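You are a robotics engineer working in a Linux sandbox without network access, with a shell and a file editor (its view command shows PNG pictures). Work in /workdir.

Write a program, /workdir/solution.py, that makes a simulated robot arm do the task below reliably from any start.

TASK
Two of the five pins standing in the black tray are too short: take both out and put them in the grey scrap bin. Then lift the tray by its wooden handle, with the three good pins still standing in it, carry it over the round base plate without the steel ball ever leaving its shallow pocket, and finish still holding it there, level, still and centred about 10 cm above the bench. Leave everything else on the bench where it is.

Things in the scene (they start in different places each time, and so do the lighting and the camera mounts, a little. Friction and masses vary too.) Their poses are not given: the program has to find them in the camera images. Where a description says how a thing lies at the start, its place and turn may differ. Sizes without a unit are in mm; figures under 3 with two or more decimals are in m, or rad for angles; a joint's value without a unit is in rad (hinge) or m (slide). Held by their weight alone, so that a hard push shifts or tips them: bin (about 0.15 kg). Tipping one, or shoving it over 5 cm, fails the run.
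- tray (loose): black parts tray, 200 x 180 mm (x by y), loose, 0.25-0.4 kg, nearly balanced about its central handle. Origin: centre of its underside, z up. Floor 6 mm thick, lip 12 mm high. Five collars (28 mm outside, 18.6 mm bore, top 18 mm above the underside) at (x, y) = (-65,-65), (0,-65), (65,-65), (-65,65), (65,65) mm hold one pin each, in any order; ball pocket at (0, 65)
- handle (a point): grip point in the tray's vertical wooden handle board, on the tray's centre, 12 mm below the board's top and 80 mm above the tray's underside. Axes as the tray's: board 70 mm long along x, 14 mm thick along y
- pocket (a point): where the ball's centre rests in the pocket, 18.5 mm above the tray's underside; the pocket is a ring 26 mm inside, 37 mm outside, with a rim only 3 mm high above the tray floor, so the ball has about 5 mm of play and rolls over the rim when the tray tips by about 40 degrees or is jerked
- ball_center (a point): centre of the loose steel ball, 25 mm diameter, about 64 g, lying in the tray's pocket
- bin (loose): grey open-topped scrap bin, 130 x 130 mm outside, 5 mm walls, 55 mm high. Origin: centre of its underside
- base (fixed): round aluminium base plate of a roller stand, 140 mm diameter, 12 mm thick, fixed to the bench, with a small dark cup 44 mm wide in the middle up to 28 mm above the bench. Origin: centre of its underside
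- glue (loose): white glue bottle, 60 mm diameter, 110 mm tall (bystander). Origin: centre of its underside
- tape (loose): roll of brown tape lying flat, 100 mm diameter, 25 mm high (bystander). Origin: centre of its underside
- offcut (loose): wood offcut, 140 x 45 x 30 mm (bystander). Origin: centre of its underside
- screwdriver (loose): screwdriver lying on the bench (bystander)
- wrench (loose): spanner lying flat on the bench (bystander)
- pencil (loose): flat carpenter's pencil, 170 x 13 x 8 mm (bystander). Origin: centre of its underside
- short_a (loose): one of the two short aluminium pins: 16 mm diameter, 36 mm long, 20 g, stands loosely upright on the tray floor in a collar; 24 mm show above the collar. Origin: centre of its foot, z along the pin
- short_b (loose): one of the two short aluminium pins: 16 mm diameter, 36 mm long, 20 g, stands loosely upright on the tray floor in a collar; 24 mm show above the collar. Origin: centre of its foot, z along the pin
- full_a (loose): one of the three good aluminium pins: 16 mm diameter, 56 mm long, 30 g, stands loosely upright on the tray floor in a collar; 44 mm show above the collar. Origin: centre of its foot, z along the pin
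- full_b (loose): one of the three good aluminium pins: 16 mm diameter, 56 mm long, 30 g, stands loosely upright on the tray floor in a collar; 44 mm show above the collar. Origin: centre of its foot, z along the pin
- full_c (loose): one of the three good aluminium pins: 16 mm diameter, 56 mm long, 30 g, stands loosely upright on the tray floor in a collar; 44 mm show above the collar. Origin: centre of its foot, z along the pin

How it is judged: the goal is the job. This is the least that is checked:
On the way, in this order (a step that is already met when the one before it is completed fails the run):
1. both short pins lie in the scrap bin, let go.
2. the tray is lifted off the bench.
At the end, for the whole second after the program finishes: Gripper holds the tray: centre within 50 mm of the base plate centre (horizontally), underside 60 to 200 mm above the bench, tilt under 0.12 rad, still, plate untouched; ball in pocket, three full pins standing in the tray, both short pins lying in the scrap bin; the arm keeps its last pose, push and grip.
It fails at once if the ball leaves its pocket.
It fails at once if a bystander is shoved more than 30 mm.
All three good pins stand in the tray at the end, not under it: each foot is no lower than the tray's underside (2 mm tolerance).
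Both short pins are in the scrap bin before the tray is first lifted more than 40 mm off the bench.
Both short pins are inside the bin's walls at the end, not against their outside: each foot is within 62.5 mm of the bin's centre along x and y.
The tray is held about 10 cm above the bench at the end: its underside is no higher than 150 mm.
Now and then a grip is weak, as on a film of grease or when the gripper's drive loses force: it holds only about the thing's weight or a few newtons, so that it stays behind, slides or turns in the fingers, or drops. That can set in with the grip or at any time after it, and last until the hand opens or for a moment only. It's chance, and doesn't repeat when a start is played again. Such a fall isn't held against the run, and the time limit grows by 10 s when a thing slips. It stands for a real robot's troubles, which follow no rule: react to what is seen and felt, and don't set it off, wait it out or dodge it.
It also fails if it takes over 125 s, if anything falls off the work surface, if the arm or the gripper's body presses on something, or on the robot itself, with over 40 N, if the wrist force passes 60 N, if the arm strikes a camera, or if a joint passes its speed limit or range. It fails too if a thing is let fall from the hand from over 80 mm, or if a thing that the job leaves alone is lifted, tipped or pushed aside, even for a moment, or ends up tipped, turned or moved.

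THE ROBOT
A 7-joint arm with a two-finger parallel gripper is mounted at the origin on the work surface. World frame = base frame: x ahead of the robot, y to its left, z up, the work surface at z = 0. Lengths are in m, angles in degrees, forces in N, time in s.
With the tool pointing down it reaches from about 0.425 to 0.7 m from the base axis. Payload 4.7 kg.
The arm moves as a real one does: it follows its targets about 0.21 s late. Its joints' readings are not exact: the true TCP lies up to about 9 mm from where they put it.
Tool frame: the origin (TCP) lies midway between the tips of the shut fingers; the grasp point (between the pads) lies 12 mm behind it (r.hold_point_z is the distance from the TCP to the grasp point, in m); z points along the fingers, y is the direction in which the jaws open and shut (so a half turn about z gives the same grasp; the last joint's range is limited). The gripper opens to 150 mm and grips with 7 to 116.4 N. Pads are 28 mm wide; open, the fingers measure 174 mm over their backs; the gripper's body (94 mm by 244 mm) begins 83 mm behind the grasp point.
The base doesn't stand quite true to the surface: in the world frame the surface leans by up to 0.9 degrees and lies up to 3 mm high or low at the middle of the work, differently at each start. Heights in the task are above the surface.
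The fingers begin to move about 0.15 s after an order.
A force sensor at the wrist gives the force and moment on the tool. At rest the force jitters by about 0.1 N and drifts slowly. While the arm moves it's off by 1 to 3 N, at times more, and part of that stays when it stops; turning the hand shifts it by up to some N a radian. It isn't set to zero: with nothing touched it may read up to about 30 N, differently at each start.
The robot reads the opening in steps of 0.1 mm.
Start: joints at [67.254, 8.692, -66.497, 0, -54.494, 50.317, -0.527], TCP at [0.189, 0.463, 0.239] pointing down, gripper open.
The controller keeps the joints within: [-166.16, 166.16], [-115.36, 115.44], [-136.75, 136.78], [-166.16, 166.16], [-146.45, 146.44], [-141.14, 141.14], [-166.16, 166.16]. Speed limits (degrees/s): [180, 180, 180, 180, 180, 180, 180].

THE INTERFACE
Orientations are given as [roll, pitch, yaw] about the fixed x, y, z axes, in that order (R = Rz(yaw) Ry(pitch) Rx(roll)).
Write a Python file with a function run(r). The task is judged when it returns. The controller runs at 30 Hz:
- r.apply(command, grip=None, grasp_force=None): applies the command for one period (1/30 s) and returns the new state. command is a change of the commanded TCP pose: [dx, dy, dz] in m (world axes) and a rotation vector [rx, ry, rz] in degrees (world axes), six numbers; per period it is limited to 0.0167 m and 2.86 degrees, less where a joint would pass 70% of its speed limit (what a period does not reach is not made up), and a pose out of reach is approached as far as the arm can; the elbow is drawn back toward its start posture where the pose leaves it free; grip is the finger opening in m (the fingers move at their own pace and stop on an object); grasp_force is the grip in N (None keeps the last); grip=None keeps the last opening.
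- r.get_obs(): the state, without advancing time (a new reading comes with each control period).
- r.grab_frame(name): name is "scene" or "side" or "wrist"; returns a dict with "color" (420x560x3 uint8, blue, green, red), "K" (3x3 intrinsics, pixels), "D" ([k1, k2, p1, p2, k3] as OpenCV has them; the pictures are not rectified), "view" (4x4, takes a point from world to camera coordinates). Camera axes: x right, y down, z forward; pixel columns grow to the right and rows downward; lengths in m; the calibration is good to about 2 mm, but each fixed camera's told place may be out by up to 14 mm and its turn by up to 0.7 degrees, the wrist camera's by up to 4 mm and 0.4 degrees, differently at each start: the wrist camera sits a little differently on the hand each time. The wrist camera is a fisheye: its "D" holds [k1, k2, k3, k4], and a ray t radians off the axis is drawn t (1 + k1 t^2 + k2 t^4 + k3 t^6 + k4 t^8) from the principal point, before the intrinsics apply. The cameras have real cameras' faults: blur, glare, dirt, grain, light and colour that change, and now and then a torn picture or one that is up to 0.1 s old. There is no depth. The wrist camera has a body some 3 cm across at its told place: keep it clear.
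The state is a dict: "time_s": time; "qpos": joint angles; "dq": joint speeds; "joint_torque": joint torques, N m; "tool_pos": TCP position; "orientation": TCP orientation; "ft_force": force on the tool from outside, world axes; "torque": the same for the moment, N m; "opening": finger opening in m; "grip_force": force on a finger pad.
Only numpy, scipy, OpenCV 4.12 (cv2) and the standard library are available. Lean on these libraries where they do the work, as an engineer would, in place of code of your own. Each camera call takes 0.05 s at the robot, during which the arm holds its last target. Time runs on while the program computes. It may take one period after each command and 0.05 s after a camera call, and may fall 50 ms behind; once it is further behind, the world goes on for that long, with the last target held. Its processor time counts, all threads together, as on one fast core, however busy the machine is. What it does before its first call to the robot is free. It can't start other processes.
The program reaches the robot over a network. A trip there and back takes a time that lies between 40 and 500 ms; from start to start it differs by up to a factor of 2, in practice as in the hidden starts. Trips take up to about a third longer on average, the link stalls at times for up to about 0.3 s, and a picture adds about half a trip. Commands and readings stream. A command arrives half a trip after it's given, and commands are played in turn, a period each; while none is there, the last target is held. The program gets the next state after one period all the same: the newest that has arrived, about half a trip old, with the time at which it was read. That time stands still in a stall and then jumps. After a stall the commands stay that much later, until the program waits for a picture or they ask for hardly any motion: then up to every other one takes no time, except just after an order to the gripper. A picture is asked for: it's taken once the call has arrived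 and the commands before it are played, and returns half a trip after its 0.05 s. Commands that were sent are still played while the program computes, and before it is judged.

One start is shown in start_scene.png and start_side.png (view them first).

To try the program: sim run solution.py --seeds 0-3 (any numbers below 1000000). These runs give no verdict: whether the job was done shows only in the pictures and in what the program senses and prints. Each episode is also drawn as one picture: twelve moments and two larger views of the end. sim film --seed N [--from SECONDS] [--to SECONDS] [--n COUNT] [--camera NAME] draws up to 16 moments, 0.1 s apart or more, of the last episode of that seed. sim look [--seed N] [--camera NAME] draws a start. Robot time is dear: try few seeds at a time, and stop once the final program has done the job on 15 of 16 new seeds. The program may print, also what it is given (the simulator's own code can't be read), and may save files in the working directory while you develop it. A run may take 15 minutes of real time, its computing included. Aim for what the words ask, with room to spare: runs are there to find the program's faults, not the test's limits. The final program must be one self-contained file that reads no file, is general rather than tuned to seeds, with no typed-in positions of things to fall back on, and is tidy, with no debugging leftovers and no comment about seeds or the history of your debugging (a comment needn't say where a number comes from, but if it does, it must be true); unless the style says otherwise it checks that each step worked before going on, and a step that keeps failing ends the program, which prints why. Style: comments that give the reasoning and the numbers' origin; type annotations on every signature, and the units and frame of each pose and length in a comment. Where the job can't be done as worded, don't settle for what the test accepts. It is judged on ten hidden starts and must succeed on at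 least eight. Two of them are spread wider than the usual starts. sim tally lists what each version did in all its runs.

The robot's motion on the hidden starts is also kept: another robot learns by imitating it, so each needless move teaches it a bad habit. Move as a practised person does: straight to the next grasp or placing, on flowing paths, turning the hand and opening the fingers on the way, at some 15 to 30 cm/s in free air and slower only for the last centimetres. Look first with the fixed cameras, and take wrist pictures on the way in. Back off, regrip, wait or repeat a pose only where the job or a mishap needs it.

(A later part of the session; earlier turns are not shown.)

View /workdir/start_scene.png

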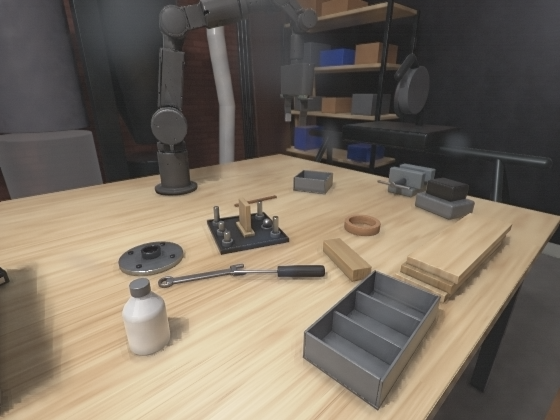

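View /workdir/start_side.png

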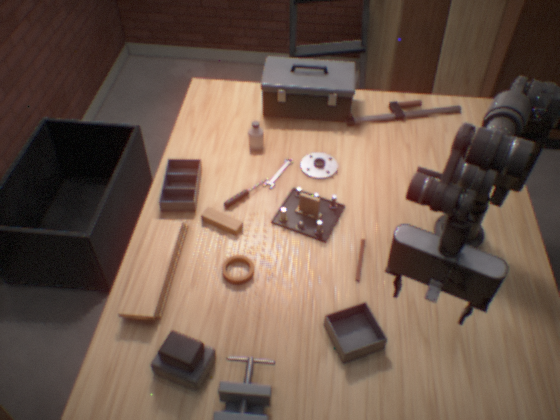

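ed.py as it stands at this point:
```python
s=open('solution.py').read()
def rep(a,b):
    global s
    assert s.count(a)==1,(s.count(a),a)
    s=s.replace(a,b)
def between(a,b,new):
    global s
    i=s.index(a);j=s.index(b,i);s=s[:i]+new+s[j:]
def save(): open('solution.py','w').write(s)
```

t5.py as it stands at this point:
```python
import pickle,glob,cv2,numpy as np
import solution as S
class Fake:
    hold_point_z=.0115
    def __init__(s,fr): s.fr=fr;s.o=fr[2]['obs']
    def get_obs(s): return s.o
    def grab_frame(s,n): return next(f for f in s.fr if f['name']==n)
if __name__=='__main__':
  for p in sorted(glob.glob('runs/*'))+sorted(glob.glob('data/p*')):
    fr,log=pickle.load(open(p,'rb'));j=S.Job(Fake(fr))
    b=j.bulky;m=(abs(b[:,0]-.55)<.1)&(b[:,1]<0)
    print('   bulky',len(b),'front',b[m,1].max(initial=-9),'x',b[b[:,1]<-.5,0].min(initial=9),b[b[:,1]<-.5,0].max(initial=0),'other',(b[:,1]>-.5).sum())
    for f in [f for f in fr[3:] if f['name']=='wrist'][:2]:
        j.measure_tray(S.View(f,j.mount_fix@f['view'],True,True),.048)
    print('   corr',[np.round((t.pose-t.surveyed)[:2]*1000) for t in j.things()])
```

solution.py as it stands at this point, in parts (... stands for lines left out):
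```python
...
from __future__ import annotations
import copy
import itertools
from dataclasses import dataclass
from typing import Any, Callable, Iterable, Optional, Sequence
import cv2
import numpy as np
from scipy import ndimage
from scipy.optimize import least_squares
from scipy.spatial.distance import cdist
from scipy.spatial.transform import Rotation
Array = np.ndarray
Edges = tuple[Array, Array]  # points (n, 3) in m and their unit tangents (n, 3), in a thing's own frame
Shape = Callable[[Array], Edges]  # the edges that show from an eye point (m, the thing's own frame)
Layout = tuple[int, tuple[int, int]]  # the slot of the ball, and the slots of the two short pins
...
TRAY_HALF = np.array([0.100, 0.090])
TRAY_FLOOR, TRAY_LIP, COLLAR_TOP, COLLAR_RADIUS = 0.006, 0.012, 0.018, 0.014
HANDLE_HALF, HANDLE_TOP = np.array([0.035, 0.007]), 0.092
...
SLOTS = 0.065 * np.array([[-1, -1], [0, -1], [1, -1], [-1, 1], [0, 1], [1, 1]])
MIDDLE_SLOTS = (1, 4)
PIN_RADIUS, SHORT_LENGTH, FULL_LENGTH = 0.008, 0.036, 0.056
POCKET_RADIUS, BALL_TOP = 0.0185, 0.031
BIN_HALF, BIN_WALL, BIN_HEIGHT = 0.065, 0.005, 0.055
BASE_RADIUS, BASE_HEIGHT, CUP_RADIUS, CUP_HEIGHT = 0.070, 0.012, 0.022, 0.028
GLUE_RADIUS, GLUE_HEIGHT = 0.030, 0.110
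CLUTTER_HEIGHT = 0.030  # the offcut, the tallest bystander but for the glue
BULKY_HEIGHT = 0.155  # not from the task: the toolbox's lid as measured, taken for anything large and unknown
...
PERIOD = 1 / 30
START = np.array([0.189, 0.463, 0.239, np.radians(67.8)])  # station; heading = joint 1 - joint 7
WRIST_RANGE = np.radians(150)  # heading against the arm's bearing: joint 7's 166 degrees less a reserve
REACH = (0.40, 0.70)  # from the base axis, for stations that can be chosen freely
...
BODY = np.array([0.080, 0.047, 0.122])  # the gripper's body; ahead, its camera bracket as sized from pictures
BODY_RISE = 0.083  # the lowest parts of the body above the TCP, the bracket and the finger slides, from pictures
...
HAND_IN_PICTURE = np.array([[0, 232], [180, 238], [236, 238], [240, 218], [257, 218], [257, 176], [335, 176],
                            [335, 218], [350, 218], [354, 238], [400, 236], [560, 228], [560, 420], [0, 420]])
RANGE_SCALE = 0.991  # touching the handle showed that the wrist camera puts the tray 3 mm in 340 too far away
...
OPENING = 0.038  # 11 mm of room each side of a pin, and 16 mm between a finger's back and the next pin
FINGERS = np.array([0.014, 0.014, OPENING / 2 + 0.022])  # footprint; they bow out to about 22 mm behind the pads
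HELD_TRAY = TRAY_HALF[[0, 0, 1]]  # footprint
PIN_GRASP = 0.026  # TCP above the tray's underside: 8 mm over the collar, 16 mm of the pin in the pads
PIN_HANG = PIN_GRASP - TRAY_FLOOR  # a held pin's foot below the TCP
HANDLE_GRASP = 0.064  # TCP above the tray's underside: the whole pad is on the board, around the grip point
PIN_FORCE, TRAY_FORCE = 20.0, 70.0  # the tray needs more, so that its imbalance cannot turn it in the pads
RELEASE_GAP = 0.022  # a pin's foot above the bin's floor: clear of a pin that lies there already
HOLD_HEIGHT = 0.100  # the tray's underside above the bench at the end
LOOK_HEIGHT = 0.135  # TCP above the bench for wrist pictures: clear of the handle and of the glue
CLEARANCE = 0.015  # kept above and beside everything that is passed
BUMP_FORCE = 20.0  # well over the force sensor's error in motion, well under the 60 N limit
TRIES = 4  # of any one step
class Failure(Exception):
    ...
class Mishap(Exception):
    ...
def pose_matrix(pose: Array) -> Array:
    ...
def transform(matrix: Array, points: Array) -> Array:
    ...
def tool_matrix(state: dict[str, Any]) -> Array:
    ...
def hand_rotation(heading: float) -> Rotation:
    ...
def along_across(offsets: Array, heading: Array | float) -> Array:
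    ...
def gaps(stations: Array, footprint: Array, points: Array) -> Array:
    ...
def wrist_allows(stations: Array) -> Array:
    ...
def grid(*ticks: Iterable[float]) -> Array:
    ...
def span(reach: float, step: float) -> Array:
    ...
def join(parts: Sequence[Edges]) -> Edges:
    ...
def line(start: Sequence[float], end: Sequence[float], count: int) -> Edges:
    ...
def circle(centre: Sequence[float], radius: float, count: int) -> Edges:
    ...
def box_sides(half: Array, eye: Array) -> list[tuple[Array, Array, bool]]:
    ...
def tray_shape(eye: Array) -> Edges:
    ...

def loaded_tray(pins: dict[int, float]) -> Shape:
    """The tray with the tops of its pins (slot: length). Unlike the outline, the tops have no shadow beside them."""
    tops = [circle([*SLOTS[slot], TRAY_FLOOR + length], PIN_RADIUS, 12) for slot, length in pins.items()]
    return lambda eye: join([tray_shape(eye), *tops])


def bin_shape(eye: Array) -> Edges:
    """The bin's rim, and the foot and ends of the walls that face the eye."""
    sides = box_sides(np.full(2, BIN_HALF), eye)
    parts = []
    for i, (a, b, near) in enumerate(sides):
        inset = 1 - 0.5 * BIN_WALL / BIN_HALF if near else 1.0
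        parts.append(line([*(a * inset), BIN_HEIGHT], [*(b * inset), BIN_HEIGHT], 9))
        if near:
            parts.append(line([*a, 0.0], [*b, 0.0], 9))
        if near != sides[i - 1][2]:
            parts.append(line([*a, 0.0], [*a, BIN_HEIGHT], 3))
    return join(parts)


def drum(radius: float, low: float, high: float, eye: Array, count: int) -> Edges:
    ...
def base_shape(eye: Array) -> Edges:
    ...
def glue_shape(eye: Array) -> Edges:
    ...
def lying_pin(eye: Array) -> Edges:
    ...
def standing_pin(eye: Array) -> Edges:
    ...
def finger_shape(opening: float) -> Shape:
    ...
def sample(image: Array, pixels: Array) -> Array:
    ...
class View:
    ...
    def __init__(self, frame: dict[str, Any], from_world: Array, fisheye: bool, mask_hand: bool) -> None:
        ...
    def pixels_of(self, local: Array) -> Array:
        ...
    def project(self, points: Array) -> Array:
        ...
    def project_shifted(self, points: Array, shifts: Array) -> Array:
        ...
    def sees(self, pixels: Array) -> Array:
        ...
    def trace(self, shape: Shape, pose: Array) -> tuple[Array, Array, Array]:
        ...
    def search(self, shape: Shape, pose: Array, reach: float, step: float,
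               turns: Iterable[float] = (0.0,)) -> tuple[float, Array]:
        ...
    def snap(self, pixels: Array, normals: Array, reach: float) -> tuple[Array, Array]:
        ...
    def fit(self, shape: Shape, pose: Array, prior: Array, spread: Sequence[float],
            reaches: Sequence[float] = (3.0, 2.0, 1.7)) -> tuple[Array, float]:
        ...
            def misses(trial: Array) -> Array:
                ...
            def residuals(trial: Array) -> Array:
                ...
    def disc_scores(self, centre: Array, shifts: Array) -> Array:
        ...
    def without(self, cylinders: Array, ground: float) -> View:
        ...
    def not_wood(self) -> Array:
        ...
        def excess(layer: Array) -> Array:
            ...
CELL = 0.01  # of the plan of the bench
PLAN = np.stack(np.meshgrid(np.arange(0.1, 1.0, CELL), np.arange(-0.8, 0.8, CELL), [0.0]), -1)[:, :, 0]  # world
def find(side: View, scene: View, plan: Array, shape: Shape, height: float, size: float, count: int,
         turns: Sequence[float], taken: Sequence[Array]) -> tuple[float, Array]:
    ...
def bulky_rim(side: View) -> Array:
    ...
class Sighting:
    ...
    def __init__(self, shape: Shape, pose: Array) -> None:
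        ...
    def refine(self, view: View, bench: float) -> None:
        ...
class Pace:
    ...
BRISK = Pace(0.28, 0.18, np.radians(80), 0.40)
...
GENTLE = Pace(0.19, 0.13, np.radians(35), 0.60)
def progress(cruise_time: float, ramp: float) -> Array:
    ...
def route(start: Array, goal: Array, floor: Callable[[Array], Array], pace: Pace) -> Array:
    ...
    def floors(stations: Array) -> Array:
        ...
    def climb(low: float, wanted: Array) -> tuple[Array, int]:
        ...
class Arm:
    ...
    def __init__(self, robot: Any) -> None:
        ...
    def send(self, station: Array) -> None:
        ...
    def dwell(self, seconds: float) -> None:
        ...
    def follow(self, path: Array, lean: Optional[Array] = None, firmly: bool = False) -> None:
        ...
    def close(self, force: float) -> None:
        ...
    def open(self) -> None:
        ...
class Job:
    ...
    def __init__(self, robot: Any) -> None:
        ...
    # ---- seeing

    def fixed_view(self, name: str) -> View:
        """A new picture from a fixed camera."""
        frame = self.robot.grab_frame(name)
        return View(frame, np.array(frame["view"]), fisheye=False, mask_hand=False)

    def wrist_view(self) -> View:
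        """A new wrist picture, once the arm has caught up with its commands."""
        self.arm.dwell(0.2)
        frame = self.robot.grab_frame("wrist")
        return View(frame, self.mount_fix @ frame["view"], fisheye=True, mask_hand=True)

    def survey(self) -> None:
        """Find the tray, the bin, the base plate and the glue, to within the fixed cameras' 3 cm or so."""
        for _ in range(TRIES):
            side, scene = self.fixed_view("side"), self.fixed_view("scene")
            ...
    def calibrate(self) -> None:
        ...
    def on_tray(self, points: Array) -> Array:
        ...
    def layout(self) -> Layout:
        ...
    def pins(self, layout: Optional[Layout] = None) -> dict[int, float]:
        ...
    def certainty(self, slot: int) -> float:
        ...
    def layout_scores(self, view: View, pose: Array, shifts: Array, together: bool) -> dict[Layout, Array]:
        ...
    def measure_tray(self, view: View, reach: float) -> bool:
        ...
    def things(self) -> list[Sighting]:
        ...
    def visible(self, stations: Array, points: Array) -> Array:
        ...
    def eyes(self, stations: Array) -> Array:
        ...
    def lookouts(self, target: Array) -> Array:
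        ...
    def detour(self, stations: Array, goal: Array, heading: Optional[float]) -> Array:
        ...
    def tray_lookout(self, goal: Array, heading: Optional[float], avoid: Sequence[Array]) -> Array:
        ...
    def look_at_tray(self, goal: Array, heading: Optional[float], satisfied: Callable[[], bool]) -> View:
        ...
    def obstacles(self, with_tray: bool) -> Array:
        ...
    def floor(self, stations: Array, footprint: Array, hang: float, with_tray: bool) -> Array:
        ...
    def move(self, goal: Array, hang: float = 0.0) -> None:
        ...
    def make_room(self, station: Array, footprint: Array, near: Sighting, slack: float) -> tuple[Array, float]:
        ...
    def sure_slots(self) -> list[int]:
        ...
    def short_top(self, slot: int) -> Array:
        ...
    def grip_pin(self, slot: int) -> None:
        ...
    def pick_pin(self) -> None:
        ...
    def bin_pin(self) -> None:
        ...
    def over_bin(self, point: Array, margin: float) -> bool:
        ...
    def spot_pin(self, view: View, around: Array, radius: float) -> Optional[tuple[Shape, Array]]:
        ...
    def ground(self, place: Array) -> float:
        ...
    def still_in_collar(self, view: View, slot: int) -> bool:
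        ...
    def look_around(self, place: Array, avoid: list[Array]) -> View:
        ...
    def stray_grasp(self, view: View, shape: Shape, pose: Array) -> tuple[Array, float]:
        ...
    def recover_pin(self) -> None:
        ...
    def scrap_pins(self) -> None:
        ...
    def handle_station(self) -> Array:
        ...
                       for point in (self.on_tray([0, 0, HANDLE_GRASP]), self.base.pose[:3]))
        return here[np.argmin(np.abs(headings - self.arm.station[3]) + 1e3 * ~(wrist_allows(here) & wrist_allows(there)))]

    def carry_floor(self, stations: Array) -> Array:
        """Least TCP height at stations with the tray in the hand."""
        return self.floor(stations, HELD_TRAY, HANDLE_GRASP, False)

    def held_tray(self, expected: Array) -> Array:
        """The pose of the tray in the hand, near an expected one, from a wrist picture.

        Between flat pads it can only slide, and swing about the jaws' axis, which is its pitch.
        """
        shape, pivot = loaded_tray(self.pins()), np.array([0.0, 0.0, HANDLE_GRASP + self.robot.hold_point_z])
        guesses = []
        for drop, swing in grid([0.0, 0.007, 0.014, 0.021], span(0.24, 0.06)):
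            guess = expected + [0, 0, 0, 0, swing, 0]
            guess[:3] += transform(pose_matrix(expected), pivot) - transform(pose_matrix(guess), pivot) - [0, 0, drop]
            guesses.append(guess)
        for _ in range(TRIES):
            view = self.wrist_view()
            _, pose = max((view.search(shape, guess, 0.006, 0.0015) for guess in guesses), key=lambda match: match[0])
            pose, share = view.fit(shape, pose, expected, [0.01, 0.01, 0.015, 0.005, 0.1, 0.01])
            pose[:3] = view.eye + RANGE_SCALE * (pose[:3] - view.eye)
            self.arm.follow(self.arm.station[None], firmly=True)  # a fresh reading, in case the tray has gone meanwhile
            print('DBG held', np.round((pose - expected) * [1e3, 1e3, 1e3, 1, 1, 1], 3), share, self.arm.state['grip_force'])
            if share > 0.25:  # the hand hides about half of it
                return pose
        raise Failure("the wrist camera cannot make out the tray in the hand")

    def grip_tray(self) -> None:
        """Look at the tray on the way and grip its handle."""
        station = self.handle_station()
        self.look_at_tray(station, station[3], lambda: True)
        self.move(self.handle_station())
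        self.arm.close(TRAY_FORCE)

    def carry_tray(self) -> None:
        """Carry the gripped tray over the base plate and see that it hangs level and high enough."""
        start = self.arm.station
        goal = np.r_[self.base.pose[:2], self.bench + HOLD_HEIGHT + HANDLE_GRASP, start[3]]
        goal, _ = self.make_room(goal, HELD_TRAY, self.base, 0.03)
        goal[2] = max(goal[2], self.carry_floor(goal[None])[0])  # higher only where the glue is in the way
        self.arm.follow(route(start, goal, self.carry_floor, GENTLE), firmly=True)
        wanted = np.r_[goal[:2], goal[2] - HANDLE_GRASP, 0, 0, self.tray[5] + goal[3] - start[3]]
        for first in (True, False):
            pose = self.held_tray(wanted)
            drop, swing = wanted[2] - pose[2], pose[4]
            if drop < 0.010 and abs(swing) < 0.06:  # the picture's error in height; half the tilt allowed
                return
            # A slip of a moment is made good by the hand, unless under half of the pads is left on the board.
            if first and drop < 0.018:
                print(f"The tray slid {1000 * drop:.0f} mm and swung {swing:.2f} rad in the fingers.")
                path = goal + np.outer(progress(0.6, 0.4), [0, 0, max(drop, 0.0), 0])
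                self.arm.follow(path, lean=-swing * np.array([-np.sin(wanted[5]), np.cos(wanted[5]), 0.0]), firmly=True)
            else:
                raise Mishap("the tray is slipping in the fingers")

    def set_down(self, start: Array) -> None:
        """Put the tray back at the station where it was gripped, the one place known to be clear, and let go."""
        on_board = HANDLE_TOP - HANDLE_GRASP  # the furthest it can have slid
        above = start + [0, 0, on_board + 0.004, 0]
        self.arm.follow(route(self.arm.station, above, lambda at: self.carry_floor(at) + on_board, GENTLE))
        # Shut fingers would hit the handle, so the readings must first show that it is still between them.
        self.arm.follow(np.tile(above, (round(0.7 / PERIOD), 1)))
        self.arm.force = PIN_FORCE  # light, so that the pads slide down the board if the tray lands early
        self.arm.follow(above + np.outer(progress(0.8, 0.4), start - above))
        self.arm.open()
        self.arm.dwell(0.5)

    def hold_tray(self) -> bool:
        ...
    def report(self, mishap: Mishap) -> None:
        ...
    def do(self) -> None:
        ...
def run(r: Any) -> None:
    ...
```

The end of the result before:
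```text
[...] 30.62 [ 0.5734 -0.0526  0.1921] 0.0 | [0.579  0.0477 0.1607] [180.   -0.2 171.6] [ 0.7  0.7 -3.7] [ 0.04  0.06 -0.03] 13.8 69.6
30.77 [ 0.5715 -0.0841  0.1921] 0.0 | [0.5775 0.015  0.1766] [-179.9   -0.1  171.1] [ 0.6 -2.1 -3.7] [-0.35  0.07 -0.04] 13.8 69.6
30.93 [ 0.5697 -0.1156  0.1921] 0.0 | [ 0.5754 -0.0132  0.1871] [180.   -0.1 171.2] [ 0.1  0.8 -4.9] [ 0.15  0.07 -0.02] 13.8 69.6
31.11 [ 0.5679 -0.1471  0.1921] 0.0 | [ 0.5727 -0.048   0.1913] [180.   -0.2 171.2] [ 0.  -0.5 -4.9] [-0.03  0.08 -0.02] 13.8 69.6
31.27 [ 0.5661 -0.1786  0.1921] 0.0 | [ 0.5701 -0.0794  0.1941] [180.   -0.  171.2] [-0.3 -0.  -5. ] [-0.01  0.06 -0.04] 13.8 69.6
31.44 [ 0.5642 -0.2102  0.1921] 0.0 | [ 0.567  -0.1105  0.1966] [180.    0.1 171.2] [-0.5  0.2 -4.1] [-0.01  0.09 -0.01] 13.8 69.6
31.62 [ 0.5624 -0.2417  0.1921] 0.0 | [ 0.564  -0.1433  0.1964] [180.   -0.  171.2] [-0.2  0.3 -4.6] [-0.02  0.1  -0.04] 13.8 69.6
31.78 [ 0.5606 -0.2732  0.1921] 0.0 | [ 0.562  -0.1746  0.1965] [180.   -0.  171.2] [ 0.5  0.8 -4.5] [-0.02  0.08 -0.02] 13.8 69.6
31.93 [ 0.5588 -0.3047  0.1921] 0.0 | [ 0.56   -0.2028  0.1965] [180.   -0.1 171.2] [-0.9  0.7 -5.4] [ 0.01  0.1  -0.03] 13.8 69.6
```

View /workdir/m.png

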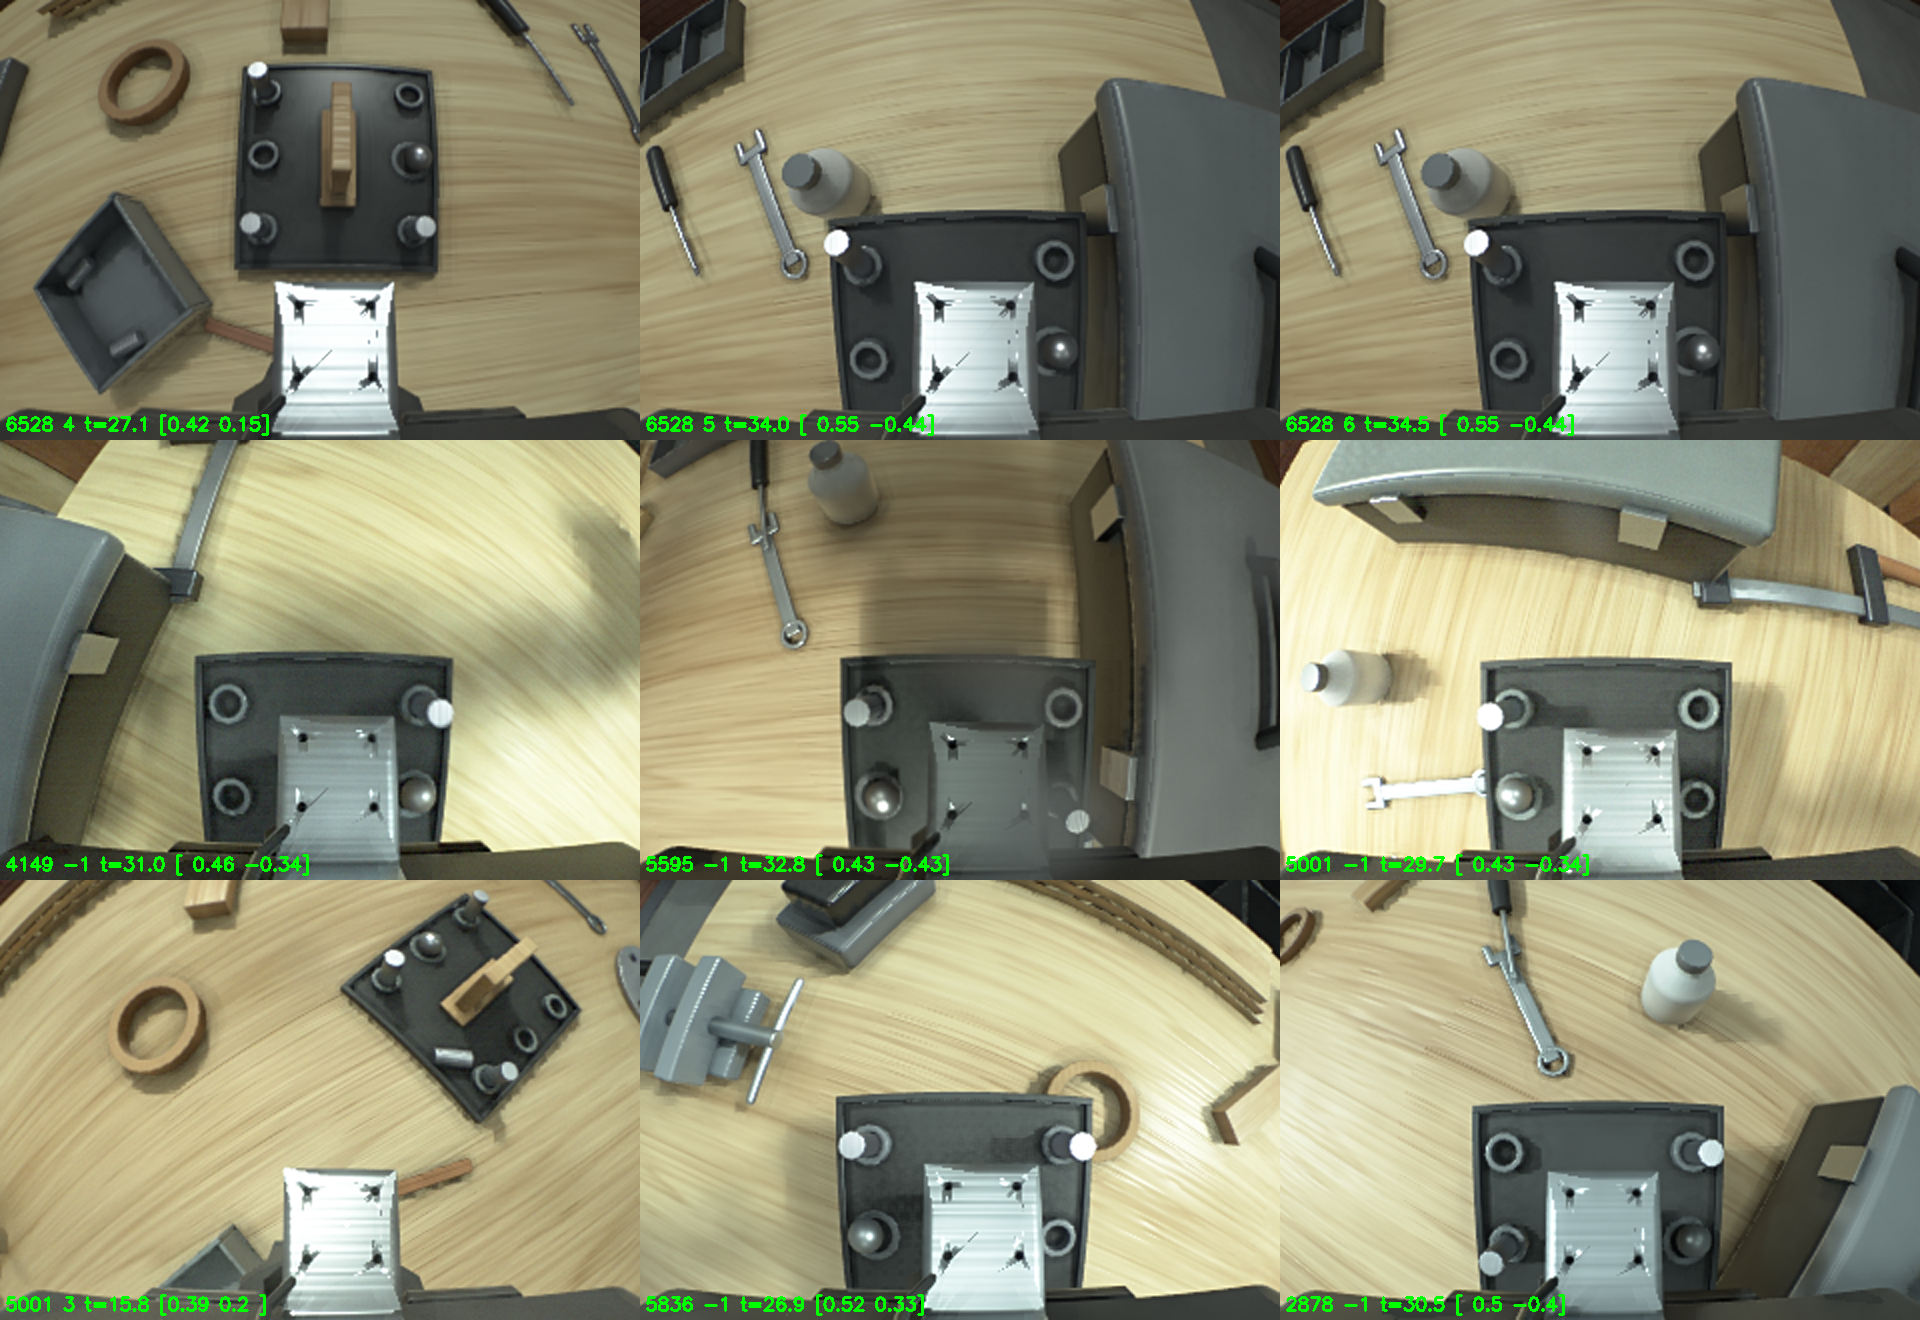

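```bash
cd /workdir; python - <<'E'
from ed import *
rep('''def bin_shape(''','''def hanging_tray(ball: int, pivot: float) -> Shape:
    """The tray's outline, collars and pocket, with the origin moved up the handle to the height `pivot`.

    The pins are left out, for they may lean once the tray has moved.
    """
    rings = [circle([*xy, TRAY_FLOOR + 0.003], POCKET_RADIUS, 14) if slot == ball
             else circle([*xy, COLLAR_TOP], COLLAR_RADIUS, 14) for slot, xy in enumerate(SLOTS)]

    def edges(eye: Array) -> Edges:
        points, tangents = join([tray_shape(eye + [0, 0, pivot]), *rings])
        return points - [0, 0, pivot], tangents

    return edges


def bin_shape(''')
rep('''    def wrist_view(self) -> View:
        """A new wrist picture, once the arm has caught up with its commands."""
        self.arm.dwell(0.2)
        frame = self.robot.grab_frame("wrist")
        return View(frame, self.mount_fix @ frame["view"], fisheye=True, mask_hand=True)''','''    def wrist_view(self, to_tool: Optional[Array] = None) -> View:
        """A new wrist picture, once the arm has caught up: of the world, or of a frame that is fixed to the tool."""
        self.arm.dwell(0.2)
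        frame = self.robot.grab_frame("wrist")
        told = frame["view"] if to_tool is None else self.mount @ to_tool
        return View(frame, self.mount_fix @ told, fisheye=True, mask_hand=True)''')
between("    def held_tray","    def grip_tray",'''    def tray_slip(self, heading: float) -> Array:
        """How far the tray, gripped at a heading, has slid down (m) and swung about its y (rad) in the fingers.

        Between flat pads it can do little else. The picture is read in the frame that the tray would have
        without any slip, with its origin at the grasp point.
        """
        half_turn = np.pi * round((self.tray[5] - heading) / np.pi)
        to_tool = np.diag([-1.0, 1.0, -1.0, 1.0]) @ pose_matrix(np.array([0, 0, self.robot.hold_point_z, 0, 0, half_turn]))
        shape = hanging_tray(self.layout()[0], HANDLE_GRASP + self.robot.hold_point_z)
        guesses = grid([0.0], [0.0], np.linspace(0.003, -0.021, 5), [0.0], span(0.24, 0.06), [0.0])
        for _ in range(TRIES):
            view = self.wrist_view(to_tool)
            _, pose = max((view.search(shape, guess, 0.006, 0.0015) for guess in guesses), key=lambda match: match[0])
            pose, share = view.fit(shape, pose, np.zeros(6), [0.003, 0.002, 0.01, 0.005, 0.06, 0.005])
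            pose[:3] = view.eye + RANGE_SCALE * (pose[:3] - view.eye)
            self.arm.follow(self.arm.station[None], firmly=True)  # a fresh reading, in case it has gone meanwhile
            print('DBG held', np.round(pose * [1e3, 1e3, 1e3, 1, 1, 1], 3).tolist(), round(share, 2))
            if share > 0.2:  # the hand hides about half of it
                return np.array([-pose[2], pose[4]])
        raise Failure("the wrist camera cannot make out the tray in the hand")

''')
between("        wanted = np.r_[goal[:2]","    def set_down",'''        slip = self.tray_slip(start[3])
        slight = np.array([0.008, 0.06])  # beyond the picture's errors, and half the tilt that is allowed
        if (np.abs(slip) < slight).all():
            return
        print(f"The tray has slid {1000 * slip[0]:.0f} mm and swung {slip[1]:.2f} rad in the fingers.")
        # The hand makes up for a slip that has stopped, as long as a third of the pads is still on the board.
        if slip[0] < 0.018:
            yaw = self.tray[5] + goal[3] - start[3]
            self.arm.follow(goal + np.outer(progress(0.6, 0.4), [0, 0, max(slip[0], 0.0), 0]),
                            lean=-slip[1] * np.array([-np.sin(yaw), np.cos(yaw), 0.0]), firmly=True)
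            if (np.abs(self.tray_slip(start[3]) - slip) < slight / 2).all():
                return
        raise Mishap("the tray keeps slipping in the fingers")

''')
rep('''lambda at: self.carry_floor(at) + on_board, GENTLE))''','''lambda at: self.carry_floor(at) + on_board, GENTLE),
                        lean=np.zeros(3))''')
save()
E
cat > t10.py <<'E'
import sys,io,contextlib
from t5 import *
for p in sorted(glob.glob('runs/*')):
    fr,log=pickle.load(open(p,'rb'));W=[f for f in fr if f['name']=='wrist']
    if not(.012<W[-1]['obs']['opening']<.015): continue
    k=max(i for i,f in enumerate(W) if f['obs']['opening']>.03)
    with contextlib.redirect_stdout(io.StringIO()):
        F=Fake(fr);j=S.Job(F);j.measure_tray(S.View(W[1],j.mount_fix@W[1]['view'],True,True),.048)
    F.grab_frame=lambda n:W[k+1];j.arm.dwell=lambda s:0;j.arm.follow=lambda *a,**k:0
    i=max(i for i in range(1,len(log)) if log[i][1]==0 and log[i-1][1])
    h=np.radians(log[min(i+12,len(log)-1)][3]['orientation'][2])+np.pi
    print(p[-10:],end=' ')
    try: j.tray_slip(h)
    except S.Failure: pass
E
python t10.py
```

```text
109018.pkl DBG held [0.217, 0.314, -1.853, 0.0, 0.005, -0.001] 0.36
022983.pkl DBG held [0.208, 0.263, -0.786, 0.003, -0.022, 0.001] 0.41
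349315.pkl DBG held [0.77, -0.373, -0.468, -0.002, 0.033, 0.002] 0.38
181845.pkl DBG held [2.103, 1.148, -1.271, -0.002, 0.001, -0.001] 0.39
997567.pkl DBG held [-0.325, 0.539, 0.099, 0.002, -0.02, 0.001] 0.38
008808.pkl DBG held [0.635, 1.593, -1.55, 0.003, -0.001, 0.0] 0.38
085516.pkl DBG held [1.248, 0.659, -1.123, 0.001, 0.014, 0.0] 0.38
159014.pkl DBG held [1.476, 0.12, 0.711, 0.001, 0.01, 0.001] 0.42
501276.pkl DBG held [0.582, 0.338, -2.294, 0.002, -0.017, 0.001] 0.39
556772.pkl DBG held [2.535, 0.145, -0.063, -0.001, 0.025, 0.002] 0.35
979395.pkl DBG held [0.856, -0.013, -1.629, -0.001, -0.018, -0.001] 0.36
562400.pkl DBG held [-0.668, 0.501, 2.213, -0.001, -0.004, -0.0] 0.34
162881.pkl DBG held [2.116, 0.731, -0.241, -0.001, 0.019, -0.001] 0.4
766744.pkl DBG held [0.961, -0.126, 1.151, 0.0, 0.023, 0.001] 0.39
706628.pkl DBG held [-1.222, 0.104, -1.601, 0.001, -0.005, -0.002] 0.33
217444.pkl DBG held [1.422, 0.852, -3.799, 0.002, 0.029, 0.001] 0.37
694149.pkl DBG held [1.646, 0.226, -1.053, -0.0, 0.027, -0.0] 0.41
405001.pkl DBG held [0.545, 0.753, -4.541, 0.003, 0.006, -0.001] 0.36
305595.pkl DBG held [0.152, 0.172, -2.415, -0.002, -0.003, -0.0] 0.41
397967.pkl DBG held [-0.45, -0.29, -2.195, 0.002, -0.003, -0.0] 0.39
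482878.pkl DBG held [0.652, 1.038, 0.089, -0.001, 0.033, -0.001] 0.35
395836.pkl DBG held [2.067, 0.474, 0.345, 0.003, -0.0, -0.002] 0.36
806528.pkl DBG held [-2.442, -2.289, -1.295, 0.001, 0.001, 0.02] 0.35
```

```bash
cd /workdir; cat > reach.py <<'E'
import sys;sys.path.insert(0,'/workdir')
import solution as S,numpy as np
def run(r):
    a=S.Arm(r);fl=lambda s:np.zeros(len(s))
    for g in [(.6,.1,.19,0),(.73,.1,.19,0),(.76,.1,.19,0),(.79,.1,.19,0),(.72,.1,.19,0),(.72,.1,.06,0),(.76,.1,.06,0),(.79,.1,.06,0),(.79,.1,.13,0)]:
        a.follow(S.route(a.station,np.array(g,float),fl,S.BRISK));a.dwell(.9);print(g,a.state['tool_pos'].round(4),a.state['orientation'].round(1),a.state['qpos'].round(0))
E
sim run reach.py --seeds 20 | grep -v drawn
cat > pl.py <<'E'
import sys,pickle,cv2,numpy as np
out=[]
for p in sys.argv[1:]:
    fr,log=pickle.load(open(p,'rb'));im=np.full((620,640,3),255,'uint8')
    P=np.array([o['tool_pos'] for *_,o in log]);T=np.array([o['time_s'] for *_,o in log]);Y=np.radians([o['orientation'][2]+180 for *_,o in log])
    px=lambda q:(int(320-q[1]*620),int(500-q[0]*620))
    for i in range(1,len(P)):
        c=(0,0,255) if log[i][3]['opening']<.02 else (200,100,0)
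        cv2.line(im,px(P[i-1]),px(P[i]),c,1,16)
        if i%20==0: cv2.line(im,px(P[i]),px(P[i]+.025*np.array([np.cos(Y[i]),np.sin(Y[i]),0])),(0,160,0),1,16)
        cv2.line(im,(int(T[i-1]*22),int(610-P[i-1,2]*700)),(int(T[i]*22),int(610-P[i,2]*700)),c,1,16)
    for f in fr[3:]: cv2.circle(im,px(f['obs']['tool_pos']),4,(0,0,0),1)
    out.append(im)
cv2.imwrite('m.png',np.vstack([np.hstack(out[i:i+3]) for i in range(0,len(out),3)]))
E
python pl.py runs/r153* runs/r1542[57][01]*
```

View /workdir/m.png

```text
seed 20: ran (17.2 s)
  peaks (forces smoothed over 0.04 s; joint_speed as a share of its limit): {'wrist_N': 4.8, 'joint_speed': 0.52}
  printed:
    (0.6, 0.1, 0.19, 0) [0.5998 0.1004 0.1896] [ 180.    0. -180.] [  9.  26. -53.   0. -47.  54.   9.]
    (0.73, 0.1, 0.19, 0) [0.7311 0.0998 0.1906] [-180.     0.2  180. ] [  7.  53. -17.  -0. -30.  80.   7.]
    (0.76, 0.1, 0.19, 0) [0.7605 0.0998 0.1925] [180.    0.3 180. ] [  7.  65.  -3.  -0.  -8. 104.   7.]
    (0.79, 0.1, 0.19, 0) [0.7696 0.0971 0.182 ] [179.9   0.7 180. ] [  7.  68.  -0.  -0.  -0. 111.   7.]
    (0.72, 0.1, 0.19, 0) [0.7031 0.0969 0.1814] [179.8   1.1 179.9] [  7.  41. -39.   0. -21.  78.   8.]
    (0.72, 0.1, 0.06, 0) [0.7005 0.0976 0.0509] [179.9   0.9 180. ] [  8.  43. -50.   0. -30.  57.   8.]
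    (0.76, 0.1, 0.06, 0) [0.7413 0.0988 0.0521] [ 179.8    1.  -180. ] [  7.  52. -36.   0. -31.  61.   7.]
    (0.79, 0.1, 0.06, 0) [0.7714 0.0976 0.0521] [179.9   1.  180. ] [  7.  59. -24.   0. -28.  67.   7.]
    (0.79, 0.1, 0.13, 0) [0.773  0.0975 0.1224] [179.9   1.2 180. ] [  7.  61. -14.  -0. -24.  79.   7.]
1 run
```

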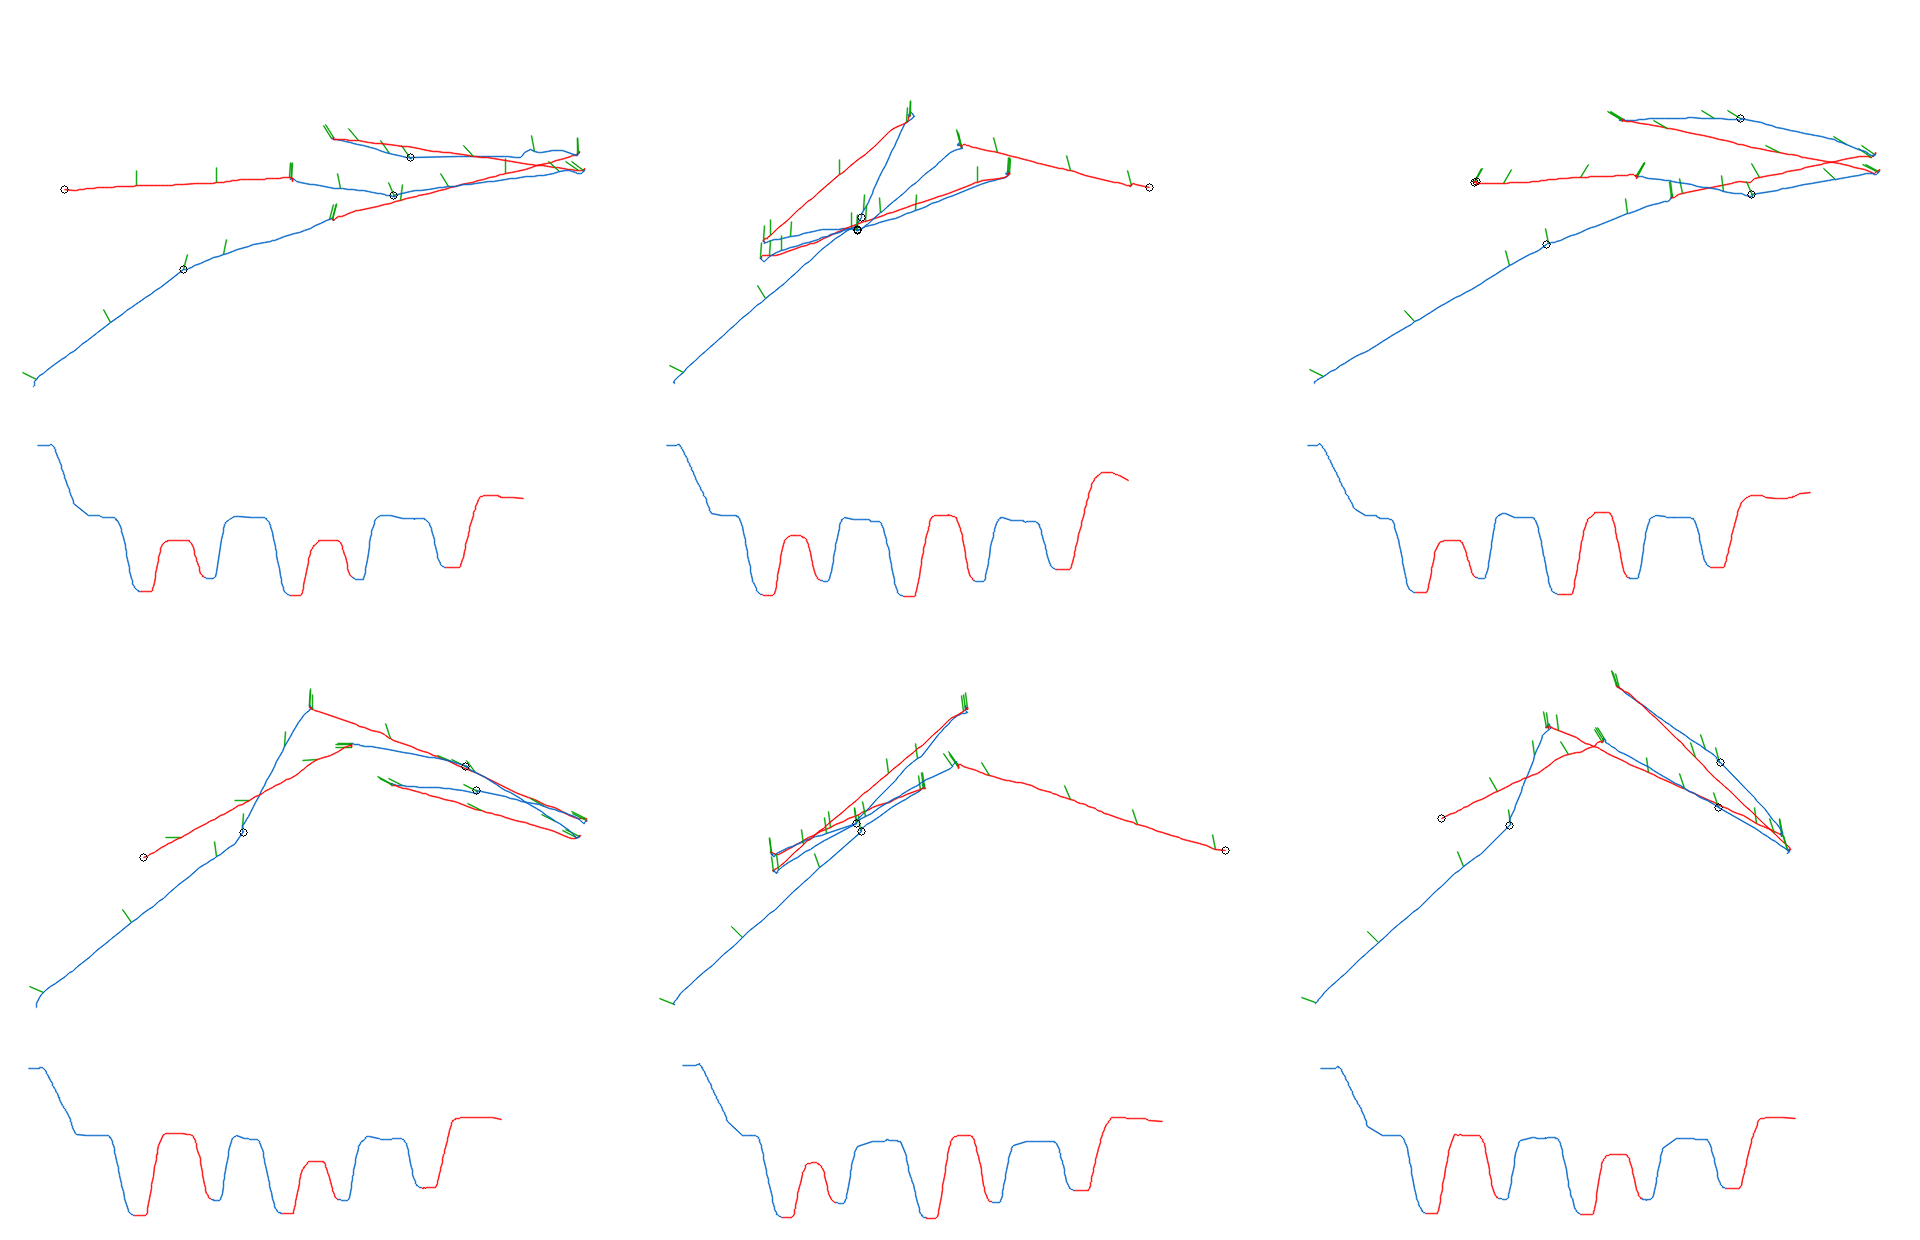

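```bash
cd /workdir; cat > t11.py <<'E'
from t5 import *
fr,log=pickle.load(open('runs/r15390349315.pkl','rb'));W=[f for f in fr if f['name']=='wrist']
rows=[]
for f in (W[0],W[1],W[-1]):
    v=S.View(f,f['view'],True,False);r=[]
    for z in (.03,.05,.07,.09,.11):
        P=np.stack(np.meshgrid(np.arange(.42,.78,.001),np.arange(.48,.78,.001),[z]),-1)[:,:,0]
        im=S.sample(f['color'],v.project(P));im=(255*(im/255)**.6).astype('uint8')
        im[::50]=(0,255,0);im[:,::50]=(0,255,0);r.append(im)
    rows.append(np.hstack(r))
cv2.imwrite('m.png',np.vstack(rows))
E
python t11.py
```

View /workdir/m.png

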